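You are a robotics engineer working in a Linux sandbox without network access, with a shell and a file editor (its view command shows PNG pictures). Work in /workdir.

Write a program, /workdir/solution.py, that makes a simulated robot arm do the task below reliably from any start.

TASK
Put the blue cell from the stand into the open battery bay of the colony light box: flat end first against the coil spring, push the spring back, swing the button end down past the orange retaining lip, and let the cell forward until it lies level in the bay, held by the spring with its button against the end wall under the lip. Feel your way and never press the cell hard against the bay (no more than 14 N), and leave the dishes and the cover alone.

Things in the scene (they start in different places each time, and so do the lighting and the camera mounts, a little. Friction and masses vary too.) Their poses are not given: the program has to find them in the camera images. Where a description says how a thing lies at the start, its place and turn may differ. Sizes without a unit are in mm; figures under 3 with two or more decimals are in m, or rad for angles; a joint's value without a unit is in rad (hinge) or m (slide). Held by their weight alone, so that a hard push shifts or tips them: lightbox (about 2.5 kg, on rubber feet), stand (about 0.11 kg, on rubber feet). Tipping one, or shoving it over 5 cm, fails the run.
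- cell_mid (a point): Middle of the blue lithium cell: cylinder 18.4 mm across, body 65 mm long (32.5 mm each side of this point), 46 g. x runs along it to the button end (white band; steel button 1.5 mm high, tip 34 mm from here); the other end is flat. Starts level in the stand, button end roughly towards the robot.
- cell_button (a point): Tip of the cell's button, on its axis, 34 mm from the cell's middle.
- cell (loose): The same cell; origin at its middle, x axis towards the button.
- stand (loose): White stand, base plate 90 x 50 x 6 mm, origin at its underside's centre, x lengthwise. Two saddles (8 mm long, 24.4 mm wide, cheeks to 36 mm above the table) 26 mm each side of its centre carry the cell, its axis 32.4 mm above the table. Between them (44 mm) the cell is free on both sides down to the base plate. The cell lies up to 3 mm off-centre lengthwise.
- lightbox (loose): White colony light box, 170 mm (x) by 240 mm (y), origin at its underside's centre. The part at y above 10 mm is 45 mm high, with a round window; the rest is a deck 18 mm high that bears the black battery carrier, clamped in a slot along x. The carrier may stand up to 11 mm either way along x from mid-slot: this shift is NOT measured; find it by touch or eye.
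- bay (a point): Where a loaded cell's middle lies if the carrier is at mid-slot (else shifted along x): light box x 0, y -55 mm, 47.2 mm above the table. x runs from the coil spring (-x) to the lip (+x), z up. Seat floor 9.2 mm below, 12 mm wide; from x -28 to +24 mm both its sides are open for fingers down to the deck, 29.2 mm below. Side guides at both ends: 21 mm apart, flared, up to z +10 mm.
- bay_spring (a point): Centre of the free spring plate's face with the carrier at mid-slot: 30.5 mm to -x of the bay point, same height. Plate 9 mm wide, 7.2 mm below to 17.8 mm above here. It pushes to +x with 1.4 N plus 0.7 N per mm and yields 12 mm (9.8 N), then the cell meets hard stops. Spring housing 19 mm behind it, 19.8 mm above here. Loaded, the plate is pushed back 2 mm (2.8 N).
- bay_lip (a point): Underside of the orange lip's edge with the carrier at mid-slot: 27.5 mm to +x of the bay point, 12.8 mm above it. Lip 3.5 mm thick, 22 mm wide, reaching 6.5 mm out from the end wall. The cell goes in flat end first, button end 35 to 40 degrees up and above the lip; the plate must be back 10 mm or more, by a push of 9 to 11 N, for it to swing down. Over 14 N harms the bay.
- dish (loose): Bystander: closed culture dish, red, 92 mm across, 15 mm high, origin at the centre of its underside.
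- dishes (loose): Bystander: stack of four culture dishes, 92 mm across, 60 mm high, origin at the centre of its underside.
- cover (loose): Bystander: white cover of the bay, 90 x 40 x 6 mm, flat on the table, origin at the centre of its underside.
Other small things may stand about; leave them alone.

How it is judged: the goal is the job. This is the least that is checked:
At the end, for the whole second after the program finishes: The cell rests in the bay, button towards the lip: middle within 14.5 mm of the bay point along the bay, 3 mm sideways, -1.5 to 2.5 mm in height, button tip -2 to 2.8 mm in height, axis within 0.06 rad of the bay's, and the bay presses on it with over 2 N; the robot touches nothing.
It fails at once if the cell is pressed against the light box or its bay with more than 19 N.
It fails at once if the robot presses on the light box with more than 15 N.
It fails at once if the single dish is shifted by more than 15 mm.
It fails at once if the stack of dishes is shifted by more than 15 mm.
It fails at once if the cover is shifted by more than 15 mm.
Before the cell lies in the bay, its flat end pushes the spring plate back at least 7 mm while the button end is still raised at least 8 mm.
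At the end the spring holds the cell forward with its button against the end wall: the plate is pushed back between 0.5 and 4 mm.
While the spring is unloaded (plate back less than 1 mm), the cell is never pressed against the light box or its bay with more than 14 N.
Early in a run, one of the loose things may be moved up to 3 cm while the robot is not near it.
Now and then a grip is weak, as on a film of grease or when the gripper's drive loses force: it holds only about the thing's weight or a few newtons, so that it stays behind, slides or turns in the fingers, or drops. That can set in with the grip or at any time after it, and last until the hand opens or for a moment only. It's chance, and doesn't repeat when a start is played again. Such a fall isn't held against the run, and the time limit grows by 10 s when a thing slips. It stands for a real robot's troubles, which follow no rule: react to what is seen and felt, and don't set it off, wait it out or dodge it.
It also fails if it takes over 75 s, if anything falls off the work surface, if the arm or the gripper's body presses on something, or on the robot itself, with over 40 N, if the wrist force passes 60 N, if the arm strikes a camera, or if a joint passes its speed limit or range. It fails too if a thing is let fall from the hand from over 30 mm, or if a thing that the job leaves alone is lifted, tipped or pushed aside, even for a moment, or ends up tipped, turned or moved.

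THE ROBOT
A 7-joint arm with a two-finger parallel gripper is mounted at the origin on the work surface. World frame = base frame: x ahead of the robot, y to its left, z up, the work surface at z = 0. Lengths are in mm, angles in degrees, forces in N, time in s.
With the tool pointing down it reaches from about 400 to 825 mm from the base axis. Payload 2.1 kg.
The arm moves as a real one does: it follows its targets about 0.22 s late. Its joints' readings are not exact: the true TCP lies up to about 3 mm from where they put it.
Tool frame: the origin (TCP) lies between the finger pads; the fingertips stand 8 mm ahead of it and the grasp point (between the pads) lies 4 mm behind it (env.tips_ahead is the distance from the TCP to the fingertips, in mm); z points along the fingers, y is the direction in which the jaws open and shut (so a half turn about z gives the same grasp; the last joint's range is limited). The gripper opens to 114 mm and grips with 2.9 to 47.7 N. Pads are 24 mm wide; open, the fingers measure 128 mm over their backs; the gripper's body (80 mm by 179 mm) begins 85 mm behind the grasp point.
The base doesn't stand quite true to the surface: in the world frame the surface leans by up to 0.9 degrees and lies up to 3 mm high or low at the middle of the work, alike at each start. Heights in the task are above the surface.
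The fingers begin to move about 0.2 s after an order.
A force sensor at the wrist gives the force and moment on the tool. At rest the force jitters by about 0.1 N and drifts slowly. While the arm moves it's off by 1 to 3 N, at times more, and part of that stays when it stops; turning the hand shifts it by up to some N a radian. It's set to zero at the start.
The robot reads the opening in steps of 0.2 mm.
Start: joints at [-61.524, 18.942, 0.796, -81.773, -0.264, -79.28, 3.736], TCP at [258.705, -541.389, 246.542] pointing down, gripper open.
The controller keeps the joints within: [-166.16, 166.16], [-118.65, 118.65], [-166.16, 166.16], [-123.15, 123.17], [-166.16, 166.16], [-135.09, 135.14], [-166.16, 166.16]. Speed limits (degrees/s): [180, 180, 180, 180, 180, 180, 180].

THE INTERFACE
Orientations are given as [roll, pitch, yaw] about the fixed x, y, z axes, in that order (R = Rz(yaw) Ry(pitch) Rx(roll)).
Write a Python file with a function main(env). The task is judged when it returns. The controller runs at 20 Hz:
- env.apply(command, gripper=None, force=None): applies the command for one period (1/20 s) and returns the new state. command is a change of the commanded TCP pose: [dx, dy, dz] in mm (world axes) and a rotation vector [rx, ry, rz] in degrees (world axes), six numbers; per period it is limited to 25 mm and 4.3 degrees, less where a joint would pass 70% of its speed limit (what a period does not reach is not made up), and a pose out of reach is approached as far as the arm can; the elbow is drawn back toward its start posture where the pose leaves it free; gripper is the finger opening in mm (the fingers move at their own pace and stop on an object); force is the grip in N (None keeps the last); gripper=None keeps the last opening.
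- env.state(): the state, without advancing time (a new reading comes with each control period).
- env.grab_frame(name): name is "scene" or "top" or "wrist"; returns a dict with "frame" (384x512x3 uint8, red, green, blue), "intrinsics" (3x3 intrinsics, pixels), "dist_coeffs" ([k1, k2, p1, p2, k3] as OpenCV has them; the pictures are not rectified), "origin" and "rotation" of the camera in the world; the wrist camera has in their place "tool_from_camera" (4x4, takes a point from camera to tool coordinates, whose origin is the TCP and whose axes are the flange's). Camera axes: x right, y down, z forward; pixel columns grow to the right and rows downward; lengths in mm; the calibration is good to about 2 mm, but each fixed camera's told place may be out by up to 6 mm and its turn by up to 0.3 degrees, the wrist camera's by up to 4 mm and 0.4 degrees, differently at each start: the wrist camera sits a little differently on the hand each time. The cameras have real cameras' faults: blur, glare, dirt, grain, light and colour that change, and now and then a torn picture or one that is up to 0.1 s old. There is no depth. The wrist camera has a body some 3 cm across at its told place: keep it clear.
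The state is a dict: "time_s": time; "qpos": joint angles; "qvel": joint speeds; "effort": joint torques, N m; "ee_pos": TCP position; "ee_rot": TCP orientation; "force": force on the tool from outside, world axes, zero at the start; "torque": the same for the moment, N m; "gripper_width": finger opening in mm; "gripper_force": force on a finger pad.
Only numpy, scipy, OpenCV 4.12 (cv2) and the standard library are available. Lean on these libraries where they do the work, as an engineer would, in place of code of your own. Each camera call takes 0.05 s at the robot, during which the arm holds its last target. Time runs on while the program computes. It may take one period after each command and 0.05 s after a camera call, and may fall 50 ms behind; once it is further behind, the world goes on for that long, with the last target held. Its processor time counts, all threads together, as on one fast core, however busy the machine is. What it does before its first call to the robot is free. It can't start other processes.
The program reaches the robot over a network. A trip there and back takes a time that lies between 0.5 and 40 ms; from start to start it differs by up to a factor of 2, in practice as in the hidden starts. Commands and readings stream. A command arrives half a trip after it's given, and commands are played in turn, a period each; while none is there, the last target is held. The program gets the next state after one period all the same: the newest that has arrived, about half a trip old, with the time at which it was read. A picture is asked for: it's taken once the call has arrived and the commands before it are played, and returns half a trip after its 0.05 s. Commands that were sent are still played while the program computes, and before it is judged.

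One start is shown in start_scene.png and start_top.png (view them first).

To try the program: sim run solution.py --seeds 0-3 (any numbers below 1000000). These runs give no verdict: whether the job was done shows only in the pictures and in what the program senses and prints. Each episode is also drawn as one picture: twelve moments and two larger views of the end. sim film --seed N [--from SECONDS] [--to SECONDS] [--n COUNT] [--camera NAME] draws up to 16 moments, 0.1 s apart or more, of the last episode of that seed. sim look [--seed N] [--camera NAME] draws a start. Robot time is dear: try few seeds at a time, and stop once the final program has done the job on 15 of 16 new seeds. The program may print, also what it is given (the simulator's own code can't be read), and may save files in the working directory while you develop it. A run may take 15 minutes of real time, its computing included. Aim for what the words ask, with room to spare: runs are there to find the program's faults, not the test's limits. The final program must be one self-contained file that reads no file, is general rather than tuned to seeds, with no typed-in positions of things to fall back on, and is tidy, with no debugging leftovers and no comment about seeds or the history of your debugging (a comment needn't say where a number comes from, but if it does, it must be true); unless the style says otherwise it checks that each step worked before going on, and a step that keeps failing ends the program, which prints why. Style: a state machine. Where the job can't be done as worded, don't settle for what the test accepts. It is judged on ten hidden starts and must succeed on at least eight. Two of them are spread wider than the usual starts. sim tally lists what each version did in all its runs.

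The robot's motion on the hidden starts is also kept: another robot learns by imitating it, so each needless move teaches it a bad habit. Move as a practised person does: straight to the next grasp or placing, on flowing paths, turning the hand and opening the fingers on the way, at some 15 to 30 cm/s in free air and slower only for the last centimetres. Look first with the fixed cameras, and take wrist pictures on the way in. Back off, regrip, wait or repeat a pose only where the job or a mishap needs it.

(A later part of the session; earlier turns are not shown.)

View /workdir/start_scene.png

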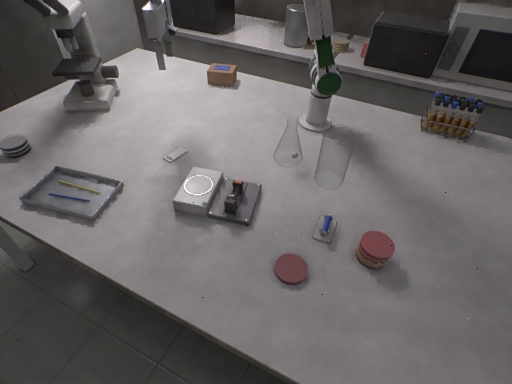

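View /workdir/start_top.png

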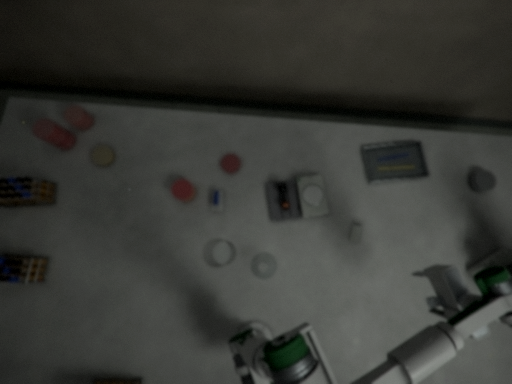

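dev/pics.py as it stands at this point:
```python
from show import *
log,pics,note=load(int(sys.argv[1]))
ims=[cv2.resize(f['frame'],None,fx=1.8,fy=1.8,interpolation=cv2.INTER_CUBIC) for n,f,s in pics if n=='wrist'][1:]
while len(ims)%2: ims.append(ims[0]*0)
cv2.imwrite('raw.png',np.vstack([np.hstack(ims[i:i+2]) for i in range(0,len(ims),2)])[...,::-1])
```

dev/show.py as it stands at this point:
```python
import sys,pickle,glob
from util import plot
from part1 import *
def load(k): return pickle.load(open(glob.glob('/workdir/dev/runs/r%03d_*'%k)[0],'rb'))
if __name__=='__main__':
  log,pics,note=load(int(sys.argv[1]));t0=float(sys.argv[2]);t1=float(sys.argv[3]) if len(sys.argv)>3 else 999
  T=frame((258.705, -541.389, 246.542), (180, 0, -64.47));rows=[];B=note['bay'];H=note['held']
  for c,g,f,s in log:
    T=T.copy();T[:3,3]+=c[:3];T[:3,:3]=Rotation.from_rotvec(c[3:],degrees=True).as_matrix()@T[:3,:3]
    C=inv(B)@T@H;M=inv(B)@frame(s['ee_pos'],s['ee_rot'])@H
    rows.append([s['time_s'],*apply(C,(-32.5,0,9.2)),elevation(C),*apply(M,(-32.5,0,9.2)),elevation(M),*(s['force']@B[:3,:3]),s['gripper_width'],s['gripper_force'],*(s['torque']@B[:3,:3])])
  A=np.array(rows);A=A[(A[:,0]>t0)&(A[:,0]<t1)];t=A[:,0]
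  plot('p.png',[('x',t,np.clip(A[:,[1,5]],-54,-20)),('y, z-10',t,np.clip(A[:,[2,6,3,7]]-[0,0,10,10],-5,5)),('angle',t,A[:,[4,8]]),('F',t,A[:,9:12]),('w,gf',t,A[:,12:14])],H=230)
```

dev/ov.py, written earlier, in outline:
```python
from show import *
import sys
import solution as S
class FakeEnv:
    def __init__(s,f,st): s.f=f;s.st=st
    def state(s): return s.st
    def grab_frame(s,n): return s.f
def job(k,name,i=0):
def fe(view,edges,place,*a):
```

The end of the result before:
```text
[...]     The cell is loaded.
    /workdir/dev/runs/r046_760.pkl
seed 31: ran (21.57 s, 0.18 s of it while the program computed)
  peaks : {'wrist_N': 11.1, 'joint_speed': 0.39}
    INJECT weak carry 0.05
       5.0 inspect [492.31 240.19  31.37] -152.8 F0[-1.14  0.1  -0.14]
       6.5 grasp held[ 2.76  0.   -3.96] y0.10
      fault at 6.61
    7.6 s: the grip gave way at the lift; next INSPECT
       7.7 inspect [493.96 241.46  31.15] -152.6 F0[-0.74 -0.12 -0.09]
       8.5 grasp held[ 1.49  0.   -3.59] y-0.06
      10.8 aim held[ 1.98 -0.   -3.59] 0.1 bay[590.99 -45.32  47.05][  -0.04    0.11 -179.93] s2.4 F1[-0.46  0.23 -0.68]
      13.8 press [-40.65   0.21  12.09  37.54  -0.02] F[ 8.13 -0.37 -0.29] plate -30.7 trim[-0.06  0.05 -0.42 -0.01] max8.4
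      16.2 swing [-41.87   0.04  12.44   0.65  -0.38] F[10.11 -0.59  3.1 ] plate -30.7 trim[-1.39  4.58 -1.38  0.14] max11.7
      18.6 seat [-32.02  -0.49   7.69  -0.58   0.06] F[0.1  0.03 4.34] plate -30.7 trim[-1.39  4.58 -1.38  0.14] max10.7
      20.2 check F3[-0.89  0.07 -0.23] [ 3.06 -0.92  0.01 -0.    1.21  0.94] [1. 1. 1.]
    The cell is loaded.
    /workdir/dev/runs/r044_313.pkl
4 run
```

```bash
cd /workdir/dev && python3 pics.py 47; python3 - <<'E'
import cv2
a=cv2.imread('raw.png');cv2.imwrite('raw.png',a[:691*3])
from show import *
log,_,_=load(46)
for c,g,f,s in log:
    if 5.4<s['time_s']<10.2: print(round(s['time_s'],2),g,f,round(s['gripper_width'],1),round(s['gripper_force'],1),np.round(s['ee_pos'],1),np.round(s['force'],1),np.round(c[:3],1))
E
python3 show.py 47 14 23
```

View /workdir/dev/raw.png

View /workdir/dev/p.png

```text
5.42 8 40.0 24.7 0.0 [483.8 106.6  26.9] [-0.1 -0.2 -0.2] [0. 0. 0.]
5.47 8 40.0 18.2 0.0 [483.6 106.6  26.8] [-0.1 -0.5 -0.5] [0. 0. 0.]
5.52 8 40.0 16.4 40.0 [483.6 106.5  26.7] [-0.  -0.2  0.6] [0. 0. 0.]
5.57 8 40.0 16.4 40.0 [483.6 106.5  26.7] [ 0.3 -0.2  1.1] [-0.  -0.   0.1]
5.62 8 40.0 16.4 40.0 [483.6 106.5  26.7] [ 0.1 -0.2  0.8] [-0.  -0.   0.6]
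5.67 8 40.0 16.4 40.0 [483.6 106.5  26.7] [ 0.  -0.4  0.6] [-0.  -0.   1.5]
5.72 8 40.0 16.4 40.0 [483.5 106.5  26.8] [ 0.2 -0.2 -0.6] [-0.  -0.   2.9]
5.77 8 40.0 16.4 40.0 [483.  106.5  27.1] [-0.3 -0.3 -1.3] [-0.  -0.   4.5]
5.82 8 40.0 16.4 40.0 [482.9 106.5  28.2] [-0.6 -0.3 -0.9] [-0.  -0.1  6.2]
5.87 8 40.0 16.4 40.0 [483.  106.7  30.3] [-0.7 -0.3 -0.9] [-0.  -0.2  8. ]
5.92 8 40.0 16.9 12.6 [483.  107.2  33.6] [-0.9  0.7 -1. ] [-0.1 -0.5  9.6]
5.97 8 40.0 17.0 4.2 [483.1 106.6  38.1] [ 0.5  0.2 -0.8] [0. 0. 0.]
6.02 8 40.0 17.0 3.7 [483.7 105.9  43.7] [-0.8 -0.7 -0. ] [0. 0. 0.]
6.07 8 40.0 17.0 3.6 [484.7 105.5  49. ] [-0.2 -0.5  0.7] [0. 0. 0.]
6.12 8 40.0 16.4 40.0 [485.3 104.9  52.8] [ 0.  -1.1  0.1] [0. 0. 0.]
6.17 8 40.0 16.4 40.0 [485.5 104.4  55.4] [ 0.  -0.9 -0.6] [0. 0. 0.]
6.22 8 40.0 16.4 40.0 [485.  105.   57.1] [ 0.1 -1.1 -0.5] [0. 0. 0.]
6.27 8 40.0 16.4 40.0 [484.4 106.2  58.2] [-0.1 -1.1 -0.9] [0. 0. 0.]
6.32 8 40.0 16.4 40.0 [484.1 107.2  58.9] [ 0.1 -0.4 -0.8] [0. 0. 0.]
6.37 8 40.0 16.4 40.0 [484.2 107.   59.4] [-0.2 -0.7 -0.8] [0. 0. 0.]
6.42 8 40.0 16.4 40.0 [484.2 106.4  59.7] [-0.1 -0.3 -1. ] [0. 0. 0.]
6.47 8 40.0 16.4 40.0 [484.2 106.1  60. ] [-0.2 -0.1 -0.8] [0. 0. 0.]
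6.52 8 40.0 16.4 40.0 [484.3 106.   60.1] [-0.2  0.1 -0.7] [0. 0. 0.]
6.57 8 40.0 16.4 40.0 [484.3 105.9  60.2] [-0.2 -0.1 -0.9] [ 0.  0. -0.]
6.62 8 40.0 16.4 40.0 [484.3 105.9  60.3] [-0.3 -0.2 -1. ] [ 0.   0.  -0.1]
6.67 8 40.0 16.4 40.0 [484.3 105.9  60.4] [-0.3 -0.1 -0.9] [ 0.   0.  -0.3]
6.72 8 40.0 16.4 40.0 [484.3 105.9  60.4] [-0.2 -0.2 -0.8] [ 0.   0.  -0.5]
6.77 8 40.0 16.4 40.0 [484.2 105.9  60.4] [-0.2 -0.3 -0.9] [ 0.   0.  -0.7]
6.82 8 40.0 16.4 40.0 [484.3 105.9  60.5] [-0.6 -0.6 -0.5] [ 0.   0.  -0.9]
6.87 8 40.0 16.4 40.0 [485.6 106.3  60.5] [-0.4 -0.4 -0.9] [ 0.  0. -1.]
6.92 8 40.0 16.4 40.0 [487.4 107.1  60. ] [-0.6 -0.4 -1. ] [ 0.  0. -1.]
6.97 8 40.0 16.4 40.0 [488.  107.4  58.8] [ 0.1 -0.5 -0.6] [ 0.  0. -1.]
7.02 8 40.0 16.4 40.0 [486.6 107.1  57.5] [-0.5 -0.2 -0.6] [ 0.  0. -1.]
7.07 8 40.0 16.4 40.0 [484.9 106.4  56.4] [-0.4 -0.  -0.5] [ 0.  0. -1.]
7.12 21 40.0 16.4 40.0 [483.8 106.1  55.4] [-0.5  0.2 -0.6] [ 0.  0. -1.]
7.17 21 40.0 16.4 40.0 [484.1 106.1  54.6] [-0.6 -0.1 -0.8] [ 0.  0. -1.]
7.22 21 40.0 16.4 40.0 [484.1 106.2  53.8] [-0.5  0.2 -0.6] [ 0.  0. -1.]
7.27 21 40.0 16.4 40.0 [484.1 106.3  53. ] [-0.4 -0.  -0.6] [ 0.  0. -1.]
7.32 21 40.0 18.5 0.0 [484.2 106.4  52.2] [-0.  -0.3 -0.1] [ 0.  0. -1.]
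7.37 21 40.0 20.0 0.0 [484.3 106.4  51.4] [-0.1 -0.1 -0. ] [ 0.  0. -1.]
7.42 21 40.0 20.7 0.0 [484.3 106.4  50.5] [-0.2 -0.5 -0.2] [ 0.  0. -1.]
7.47 21 40.0 20.9 0.0 [484.4 106.4  49.5] [-0.1 -0.5  0.1] [ 0.  0. -1.]
7.52 21 40.0 21.0 0.0 [484.4 106.4  48.5] [-0.1 -0.5 -0.6] [ 0.  0. -1.]
7.57 8 40.0 21.0 0.0 [484.4 106.4  47.5] [-0.4 -0.3  0.1] [ 0.  0. -1.]
7.62 8 40.0 21.0 0.0 [484.4 106.5  46.5] [-0.5  0.1 -0.2] [ 0.  0. -1.]
7.67 8 40.0 21.0 0.0 [484.4 106.5  45.7] [-0.1 -0.  -0.4] [ 0.  0. -1.]
7.72 8 40.0 21.0 0.0 [484.5 106.5  44.9] [-0.3 -0.3 -0.6] [ 0.  0. -1.]
7.77 8 40.0 18.9 0.0 [484.6 106.6  44.3] [-0.2 -0.3 -0.4] [ 0.  0. -1.]
7.82 8 40.0 13.7 0.2 [484.8 106.7  43.8] [-0.1 -0.2 -0.2] [ 0.  0. -1.]
7.87 8 40.0 10.4 23.3 [484.8 106.5  43.6] [-2.5 -0.4  7.1] [ 0.  0. -1.]
7.92 8 40.0 9.4 27.7 [484.9 106.5  43.6] [-5.4  0.1 14.5] [ 0.4 -0.2  6.4]
7.97 8 40.0 8.9 25.0 [485.  106.5  43.7] [-6.5 -0.1 17.6] [0. 0. 0.]
8.02 30 40.0 8.7 25.2 [485.  106.5  43.8] [-6.2  0.1 18.3] [0. 0. 0.]
8.07 30 40.0 8.7 24.2 [485.  106.5  43.9] [-5.1  0.1 16. ] [0. 0. 0.]
8.12 30 40.0 8.5 14.9 [485.  106.4  44.1] [-4.3  0.  15.7] [0. 0. 0.]
8.17 30 40.0 8.3 12.7 [485.1 106.6  44.4] [-3.8  0.2 14.3] [0. 0. 0.]
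8.22 30 40.0 10.5 2.1 [485.4 106.6  44.2] [-0.5 -0.2  5.2] [0. 0. 0.]
8.27 30 40.0 15.7 0.0 [484.6 106.2  43.9] [-1.9 -0.9 -0. ] [0. 0. 0.]
8.32 30 40.0 21.9 0.0 [485.  106.3  44. ] [ 0.4 -0.3  0. ] [0. 0. 0.]
8.37 30 40.0 27.1 0.0 [484.3 106.1  43.8] [-0.6 -0.3 -0.4] [0. 0. 0.]
8.42 40 40.0 28.9 0.0 [484.2 106.   43.6] [-0.1 -0.3  0.1] [0. 0. 0.]
8.47 40 40.0 29.6 0.0 [483.7 105.9  43.3] [-0.  -0.  -0.3] [0.  0.  0.4]
8.52 40 40.0 29.9 0.0 [483.5 105.9  43.1] [ 0.  -0.2 -0.3] [0.  0.  1.1]
8.57 40 40.0 29.9 0.0 [483.3 105.8  43. ] [-0.2 -0.5 -0.2] [0. 0. 2.]
8.62 40 40.0 32.2 0.0 [483.5 105.9  43.4] [-0.2 -0.2 -0.3] [0.  0.  3.1]
8.67 40 40.0 36.7 0.0 [483.6 105.9  43.9] [-0.  -0.1 -0.3] [-0.   0.   4.1]
8.72 40 40.0 38.9 0.0 [483.5 105.9  44.7] [-0.1 -0.5 -0.6] [0.  0.  4.9]
8.77 40 40.0 39.6 0.0 [483.4 105.9  46.5] [-0.6 -0.2 -0.4] [0.  0.  5.5]
8.82 40 40.0 39.9 0.0 [483.6 106.   49.5] [-0.4 -0.5 -0.4] [0.  0.  5.8]
8.87 40 40.0 39.9 0.0 [483.9 106.1  53.6] [-0.5 -0.7 -0.8] [0.  0.  5.6]
8.92 40 40.0 39.9 0.0 [484.2 106.2  58.3] [ 0.  -0.3 -1.3] [0.  0.  5.2]
8.97 40 40.0 39.9 0.0 [484.5 106.3  63.5] [ 0.2 -0.3 -0.7] [0.  0.  4.4]
9.02 40 40.0 40.1 0.0 [484.7 106.4  68.9] [-0.  -0.  -0.6] [0.  0.  3.4]
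9.07 40 40.0 40.1 0.0 [484.9 106.4  74. ] [-1.1 -0.7 -0.8] [0.  0.  2.4]
9.12 40 40.0 40.1 0.0 [485.1 106.5  78.8] [-1.  -0.4 -0.2] [0.  0.  1.4]
9.17 40 40.0 40.1 0.0 [485.1 106.6  82.9] [-0.7 -0.6 -0.2] [0.  0.  0.6]
9.22 40 40.0 40.1 0.0 [485.1 106.6  86.2] [-0.1 -0.2  0.6] [0.  0.  0.1]
9.27 40 40.0 40.1 0.0 [485.1 106.6  88.7] [ 0.  -0.2  0.1] [0. 0. 0.]
9.32 40 40.0 40.1 0.0 [485.  106.6  90.4] [-0.6 -0.2 -0.2] [0. 0. 0.]
9.37 40 40.0 40.1 0.0 [484.9 106.5  91.5] [-0.3 -0.  -0.3] [0. 0. 0.]
9.42 40 40.0 40.1 0.0 [484.8 106.5  92.2] [-0.3 -0.2 -0.5] [0. 0. 0.]
9.47 40 40.0 40.1 0.0 [484.8 106.5  92.6] [-0.3 -0.3 -0.3] [0. 0. 0.]
9.52 40 40.0 40.1 0.0 [484.7 106.4  92.9] [-0.2 -0.7 -0.4] [0. 0. 0.]
9.57 64 40.0 40.1 0.0 [484.7 106.4  93.1] [-0.4 -0.6 -0.3] [0. 0. 0.]
9.62 64 40.0 40.1 0.0 [484.7 106.4  93.2] [-0.2 -0.6 -0.3] [0. 0. 0.]
9.67 64 40.0 40.1 0.0 [484.7 106.4  93.3] [-0.3 -0.5 -0.1] [0. 0. 0.]
9.72 64 40.0 40.1 0.0 [484.7 106.4  93.4] [-0.1 -0.2 -0. ] [0. 0. 0.]
9.83 64 40.0 49.4 0.0 [484.8 106.4  93.6] [-0.3 -0.4 -0.3] [0. 0. 0.]
9.88 64 40.0 55.8 0.0 [484.8 106.5  93.7] [-0.3 -0.6 -0. ] [0. 0. 0.]
9.93 64 40.0 61.0 0.0 [484.8 106.5  93.7] [-0.2 -0.4 -0.2] [0. 0. 0.]
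9.98 64 40.0 63.0 0.0 [484.9 106.5  93.8] [-0.4 -0.3 -0.1] [0. 0. 0.]
10.09 64 40.0 64.0 0.0 [484.9 106.5  93.9] [-0.1 -0.3 -0.3] [ 0.  0. -0.]
10.14 64 40.0 64.0 0.0 [484.9 106.5  93.9] [-0.1 -0.4  0. ] [ 0.   0.  -0.4]
10.19 64 40.0 64.0 0.0 [484.9 106.5  93.9] [-0.3 -0.3 -0.1] [ 0.   0.  -1.1]
```

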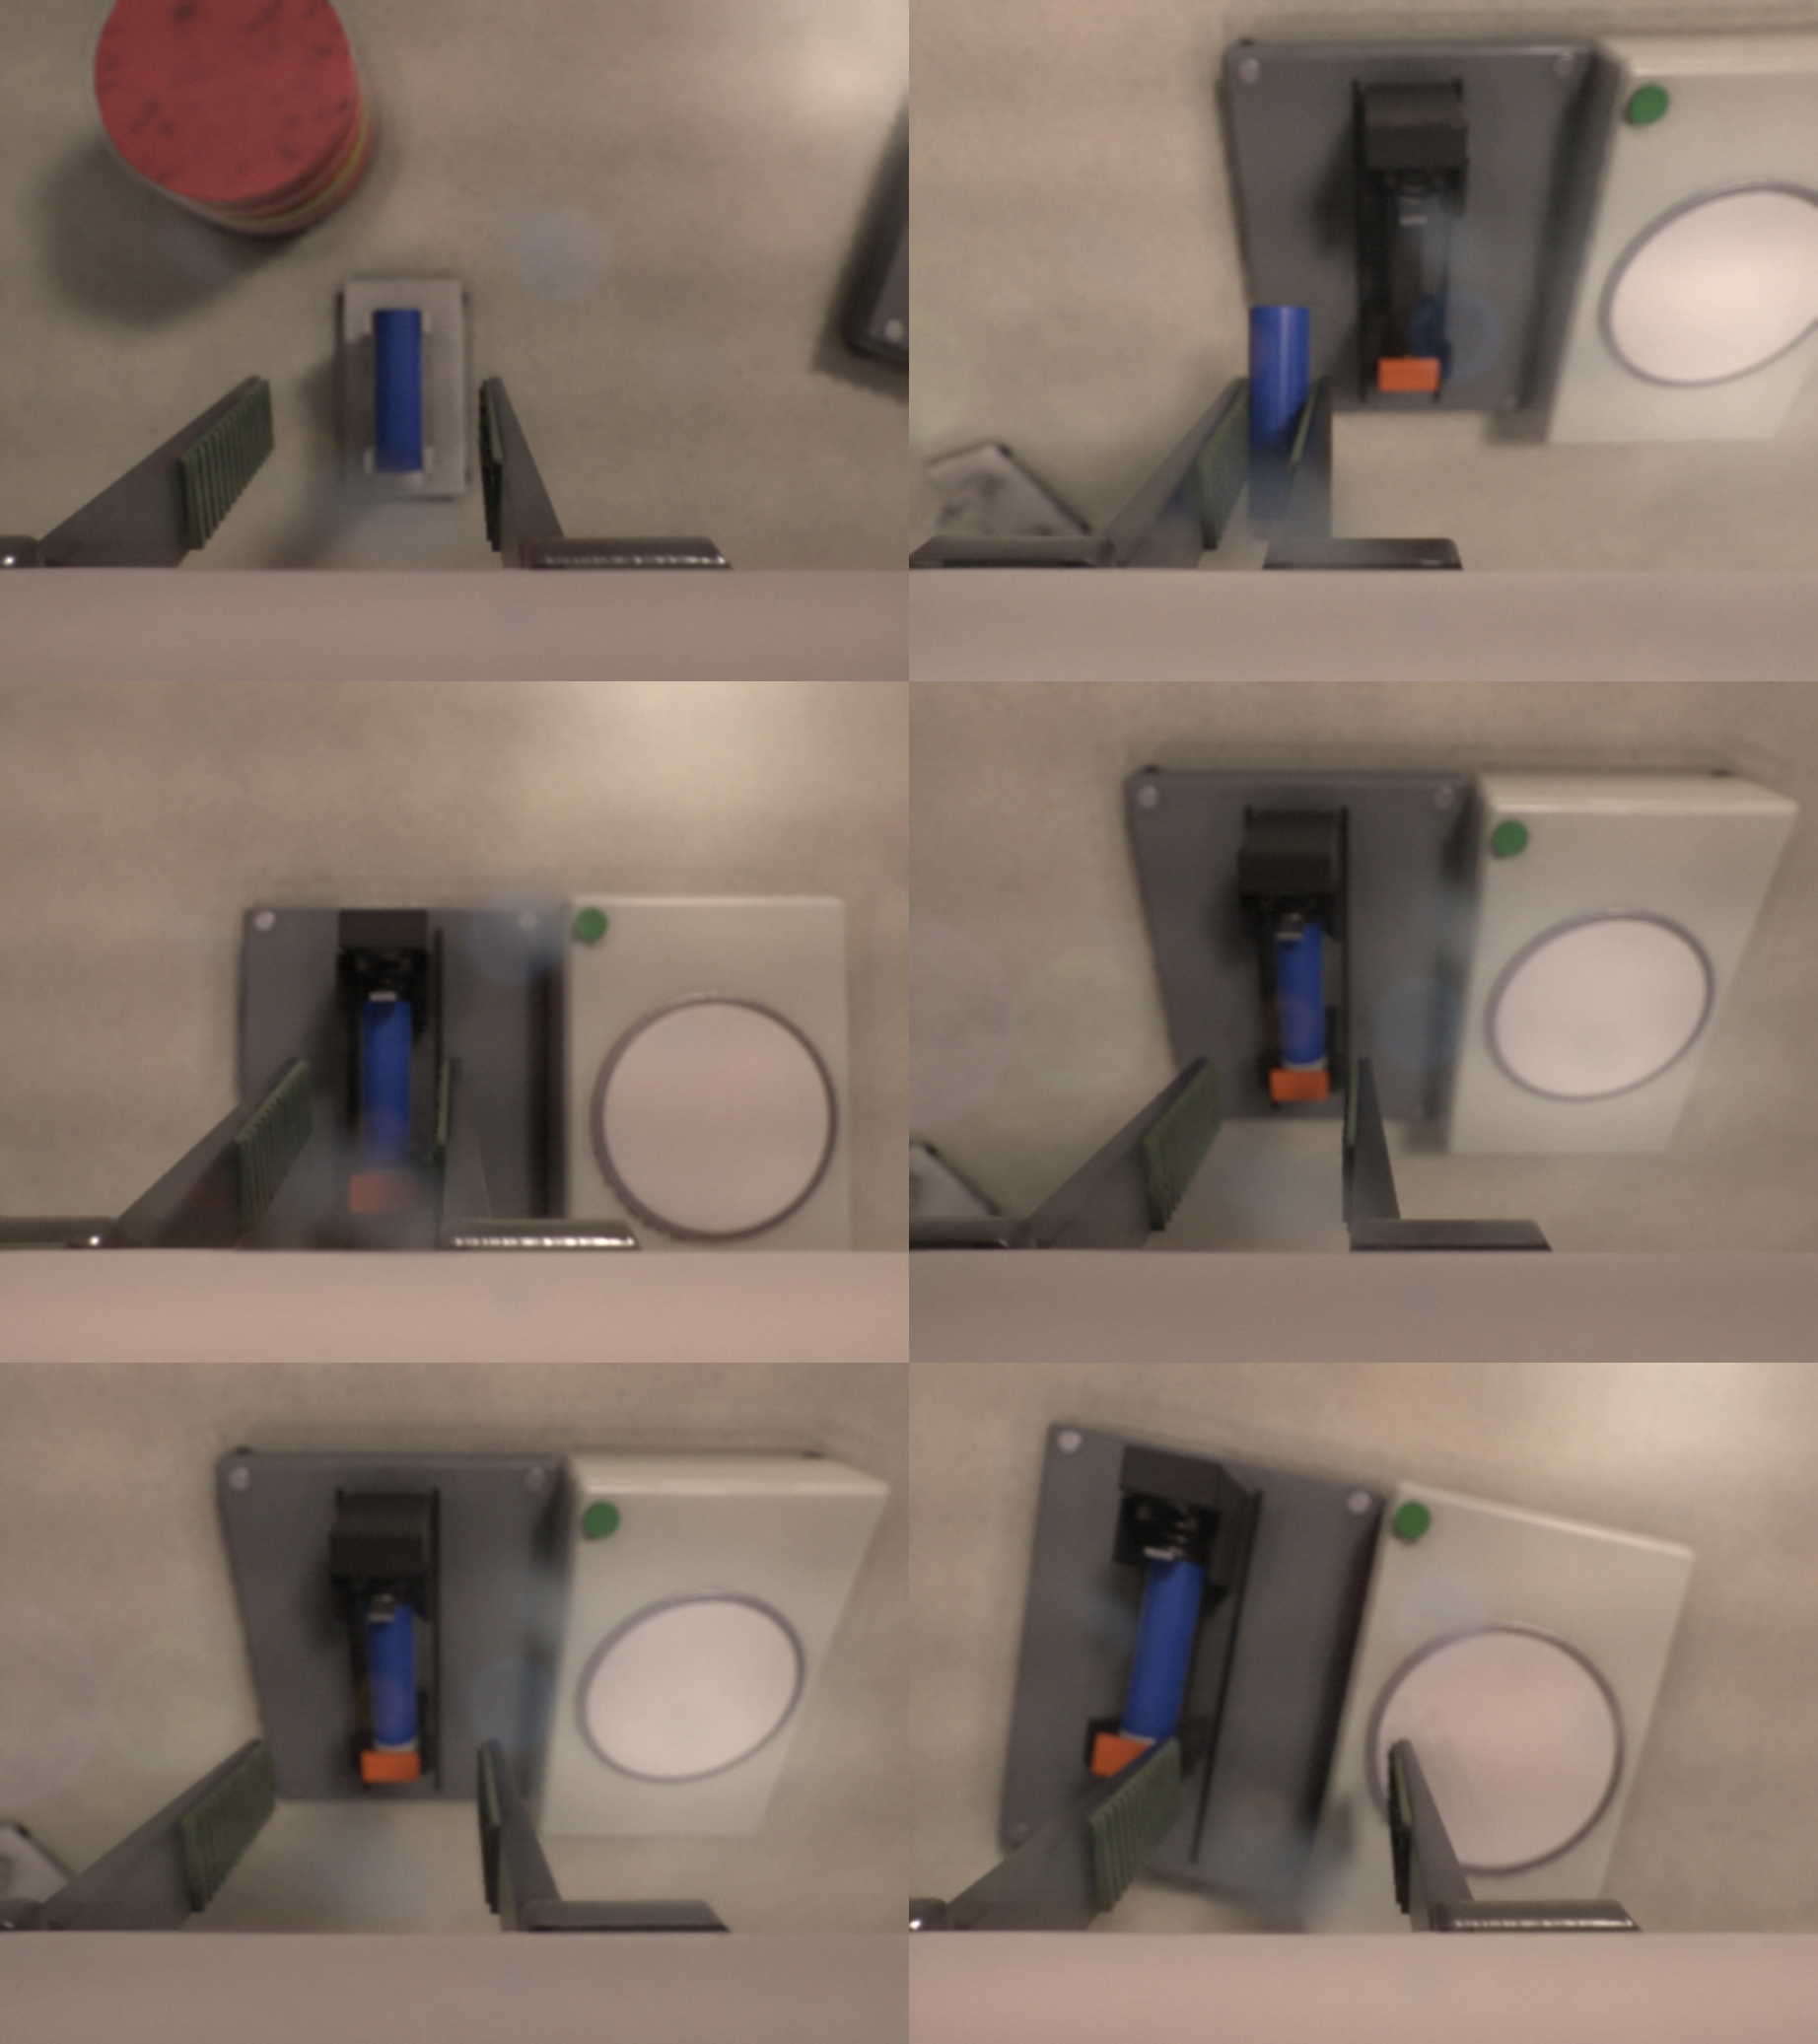

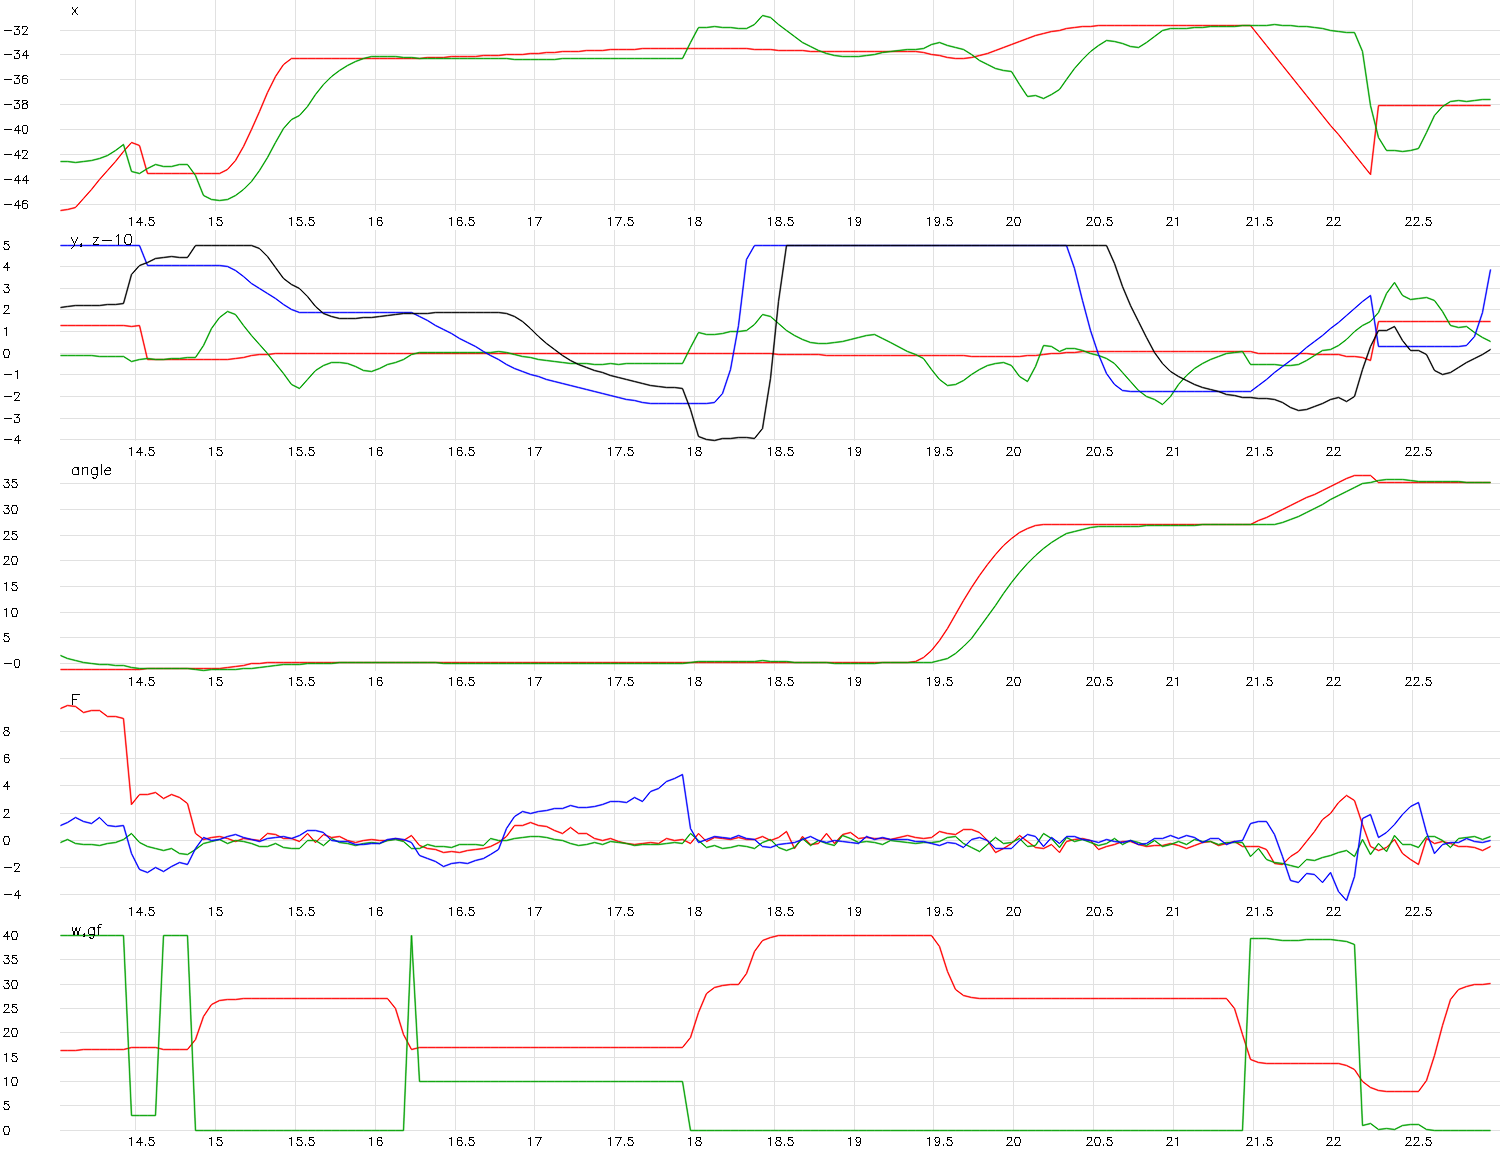

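```bash
cd /workdir/dev && cat > t10.py <<'E'
from ov import *
import glob
ims=[]
for k in range(len(glob.glob('runs/*.pkl'))):
  for i in range(3):
    try: r=job(k,'check',i)
    except Exception as e: continue
    if not r: continue
    J,f,_=r
    v=J.wrist_view()
    def s(ch,pts): return np.median(v.sample(ch,v.project(apply(J.bay,[pts]))))
    lip=[S.LIP_MIDDLE+(x,y,0) for x in (-3,0) for y in (-4,0,4)]
    side=[S.LIP_MIDDLE+(x,y,0) for x in (-3,0) for y in (-19,-17,17,19)]
    o=''
    for g,ends in ((S.in_bay(S.PLATE_X-5,0,9.2,0),("blue",None)),(S.in_bay(S.PLATE_X,0,*S.LEANING),(None,"blue"))):
        c=S.fit_cell(v,J.bay@g,[4,1.5,.5,.5,1.5],ends=ends);r=rec[-1][3];o+=' | %s %s %s'%(c is not None,r.x[[0,1,4]].round(1),r.support.round(1))
    print(k,i,'or %.2f side %.2f blue %.2f'%(s('orange',lip),s('orange',side),s('blue',lip)),o)
E
python3 t10.py
```

```text
3 0 or 0.38 side -0.01 blue -0.97  | True [ 2.1 -0.5  0.2] [0.9 1.  0.9] | True [-0.8  0.9  2.9] [0.8 1.  0.8]
4 0 or 0.54 side -0.01 blue -0.83  | True [ 2.1 -0.1 -0.3] [1. 1. 1.] | True [-0.8  1.4  2.6] [0.8 1.  1. ]
5 0 or 0.66 side 0.02 blue -1.02  | True [ 1.   0.1 -0.1] [1.  1.  0.9] | True [-1.7  1.6  3.1] [0.7 1.  1. ]
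6 0 or 0.60 side -0.01 blue -0.87  | True [3.4 0.2 0.5] [1. 1. 1.] | True [-0.4  1.6  2.6] [1.  1.  0.9]
8 0 or 0.53 side -0.02 blue -0.76  | True [ 3.4 -0.2 -0. ] [1. 1. 1.] | True [-1.   1.2  1.2] [0.9 0.6 0.9]
8 1 or 0.52 side -0.02 blue -0.77  | True [ 3.2 -0.2  0. ] [1. 1. 1.] | True [-0.9  1.2  1.7] [0.9 0.7 1. ]
9 0 or 0.60 side -0.01 blue -0.86  | True [ 3.4 -0.   0.4] [1. 1. 1.] | True [-0.2  1.4  2.7] [1.  1.  0.9]
9 1 or 0.60 side -0.01 blue -0.87  | True [3.3 0.  0.6] [1. 1. 1.] | True [-0.3  1.4  2.7] [1.  1.  0.9]
9 2 or 0.61 side -0.01 blue -0.87  | True [3.5 0.1 0.4] [1. 1. 1.] | True [-0.6  1.4  2.5] [1.  1.  0.8]
10 0 or 0.46 side -0.05 blue -0.82  | True [ 2.5 -0.2  0.4] [0.9 1.  1. ] | True [-0.6  1.3  2.7] [0.8 1.  0.9]
10 1 or 0.46 side -0.05 blue -0.81  | True [ 2.5 -0.3  0.2] [1. 1. 1.] | True [-0.6  1.2  2.6] [0.8 1.  0.9]
10 2 or 0.44 side -0.05 blue -0.83  | True [ 2.7 -0.   0.3] [1. 1. 1.] | True [-0.8  1.4  2.1] [0.9 0.9 0.8]
11 0 or 0.59 side 0.00 blue -0.86  | True [ 2.1 -0.4 -0.4] [0.9 1.  1. ] | True [-1.6  1.   2.1] [0.8 1.  0.9]
12 0 or 0.57 side -0.01 blue -0.82  | True [ 2.4 -0.3 -0.2] [1. 1. 1.] | True [-0.6  0.9  2.6] [0.8 1.  1. ]
14 0 or 0.59 side -0.00 blue -1.13  | True [ 2.5 -0.3 -0. ] [1.  1.  0.8] | True [0.1 1.1 2.2] [1.  0.8 0.6]
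15 0 or 0.58 side -0.01 blue -0.81  | True [ 2.2 -0.3 -0.1] [1. 1. 1.] | True [-1.2  1.1  2.5] [1.  1.  0.9]
16 0 or 0.59 side -0.01 blue -0.86  | True [ 2.8 -0.2  0.4] [1. 1. 1.] | True [-0.6  1.2  2.8] [1.  1.  0.8]
17 0 or 0.62 side -0.02 blue -0.89  | True [ 2.4 -0.3 -0. ] [1. 1. 1.] | True [-0.8  1.   2. ] [1.  0.9 0.8]
19 0 or 0.34 side -0.00 blue -0.86  | True [ 1.9 -0.2 -0.4] [1.  1.  0.7] | True [-0.7  1.4  2.3] [1.  0.9 0.8]
20 0 or 0.55 side -0.01 blue -0.89  | True [ 1.7 -0.5  0.3] [1. 1. 1.] | True [-1.1  0.7  2.1] [1.  0.6 0.8]
21 0 or 0.63 side 0.01 blue -0.96  | True [ 1.9 -0.6 -0.1] [1. 1. 1.] | True [-1.6  1.   3.2] [0.8 1.  1. ]
23 0 or 0.49 side -0.00 blue -0.87  | True [ 2.5 -0.4 -0. ] [1. 1. 1.] | True [-0.5  1.   2.5] [0.9 1.  1. ]
24 0 or 0.34 side 0.01 blue -0.93  | True [ 1.9 -0.7 -0. ] [1.  1.  0.9] | True [-0.3  0.6  2.3] [1.  1.  0.8]
25 0 or 0.31 side -0.00 blue -0.86  | True [ 2.3 -0.2 -0.5] [1.  1.  0.7] | True [-0.9  1.3  2.5] [1.  0.9 0.8]
27 0 or 0.62 side 0.02 blue -0.99  | True [-0.5 -1.9 -0.7] [0.9 1.  0.8] | True [-2.4 -0.7  1.7] [0.9 1.  0.7]
28 0 or 0.58 side -0.01 blue -0.89  | True [ 2.1 -0.   0.2] [1. 1. 1.] | True [-0.6  0.9  1.7] [1.  0.6 0.8]
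29 0 or 0.69 side -0.01 blue -0.97  | True [ 4.2  0.1 -0.2] [1.  1.  0.7] | True [-0.4  1.4  2.2] [0.9 0.9 0.9]
30 0 or 0.65 side 0.02 blue -0.97  | True [ 2.3 -0.2 -0. ] [0.9 1.  0.8] | True [-1.7  1.3  3. ] [0.8 1.  1. ]
30 1 or 0.63 side 0.02 blue -1.00  | True [ 2.2 -0.2 -0.1] [0.9 1.  0.9] | True [-1.8  1.2  2.9] [0.8 1.  1. ]
31 0 or -0.04 side -0.00 blue 0.00  | True [-6.1 -2.7  0. ] [0.8 0.4 0.5] | True [ 1.  -1.4  2. ] [1. 1. 1.]
31 1 or -0.04 side -0.00 blue 0.00  | False [-6.7 -2.8 -1.8] [0.7 0.6 0.2] | True [ 0.9 -1.5  1.8] [1. 1. 1.]
31 2 or -0.05 side -0.01 blue 0.01  | True [ 7.7 -3.5 -0.8] [0.8 0.8 0.8] | True [ 0.9 -1.5  1.9] [0.9 1.  1. ]
32 0 or 0.44 side 0.00 blue -1.01  | True [ 2.9 -1.2 -0.3] [0.9 1.  0.8] | True [-2.4  0.2  2.4] [0.9 0.9 0.9]
33 0 or 0.62 side -0.01 blue -0.93  | True [ 2.3 -0.2  0.2] [1. 1. 1.] | True [-1.3  1.2  1.9] [1.  0.8 0.8]
34 0 or 0.35 side 0.02 blue -0.96  | True [ 1.1 -0.9  0.2] [0.9 1.  0.9] | True [-2.7  0.4  2.7] [0.9 0.9 0.8]
34 1 or 0.37 side 0.02 blue -0.99  | True [ 0.9 -0.9  0.1] [0.9 1.  0.8] | True [-2.7  0.4  2.6] [0.9 0.9 0.8]
34 2 or 0.35 side 0.02 blue -0.96  | True [ 1.2 -0.9 -0.1] [0.9 1.  0.8] | True [-2.2  0.5  2.4] [0.9 0.9 0.9]
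35 0 or 0.57 side 0.02 blue -0.84  | True [ 2.1 -0.2 -0.1] [1.  1.  0.7] | True [-1.   1.2  1.4] [1.  0.7 0.8]
37 0 or 0.62 side -0.00 blue -0.93  | True [3.9 0.1 0.2] [1.  0.7 0.7] | True [-4.   1.2  1.9] [1.  0.8 0.8]
38 0 or 0.65 side 0.01 blue -0.97  | True [ 2.1 -0.5 -0.2] [0.9 1.  0.9] | True [-1.3  1.2  3.4] [0.7 1.  1. ]
39 0 or 0.52 side 0.07 blue -0.72  | True [ 1.2 -1.1  0.4] [1.  1.  0.7] | True [-3.3  0.3  3.1] [0.9 0.9 0.8]
40 0 or 0.56 side -0.01 blue -0.78  | True [ 5.3 -0.3  0.2] [1.  1.  0.6] | True [-2.7  1.1  2.7] [1.  1.  0.9]
41 0 or 0.59 side -0.01 blue -0.85  | True [ 4.4 -1.8 -0.3] [1.  1.  0.7] | True [-5.3 -0.9  2.5] [0.8 0.9 1. ]
42 0 or 0.47 side -0.00 blue -0.51  | True [ 3.6  0.3 -0.5] [1.  1.  0.6] | True [-3.4  1.6  1.3] [1.  0.8 1. ]
43 0 or 0.53 side 0.02 blue -1.01  | True [ 4.1 -0.1  0.2] [1.  1.  0.7] | True [-2.1  1.1  2.2] [0.9 0.6 0.8]
44 0 or 0.77 side 0.03 blue -1.08  | True [ 4.5 -0.2  0. ] [1. 1. 1.] | True [0.1 1.1 1.9] [1.  0.9 0.9]
45 0 or 0.59 side -0.01 blue -0.87  | True [ 2.5 -0.6 -0.2] [1.  1.  0.9] | True [-3.8  0.6  2.4] [0.9 1.  1. ]
46 0 or 0.55 side -0.00 blue -0.89  | True [ 2.6 -0.1 -0.2] [1.  1.  0.8] | True [-2.6  1.1  1.5] [1.  0.8 0.8]
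47 0 or 0.07 side -0.08 blue -0.06  | True [ 2.8 -0.5 -0.4] [1. 1. 1.] | True [-0.2  1.   1.6] [1.  0.8 0.9]
47 1 or 0.07 side -0.07 blue -0.06  | True [ 2.7  1.2 -0.3] [1.  1.  0.7] | True [0.  2.6 1.6] [1.  0.8 0.8]
47 2 or 0.06 side -0.08 blue -0.04  | True [2.7 1.7 0.1] [1.  1.  0.8] | True [-0.4  3.   2.1] [1.  0.8 0.6]
```

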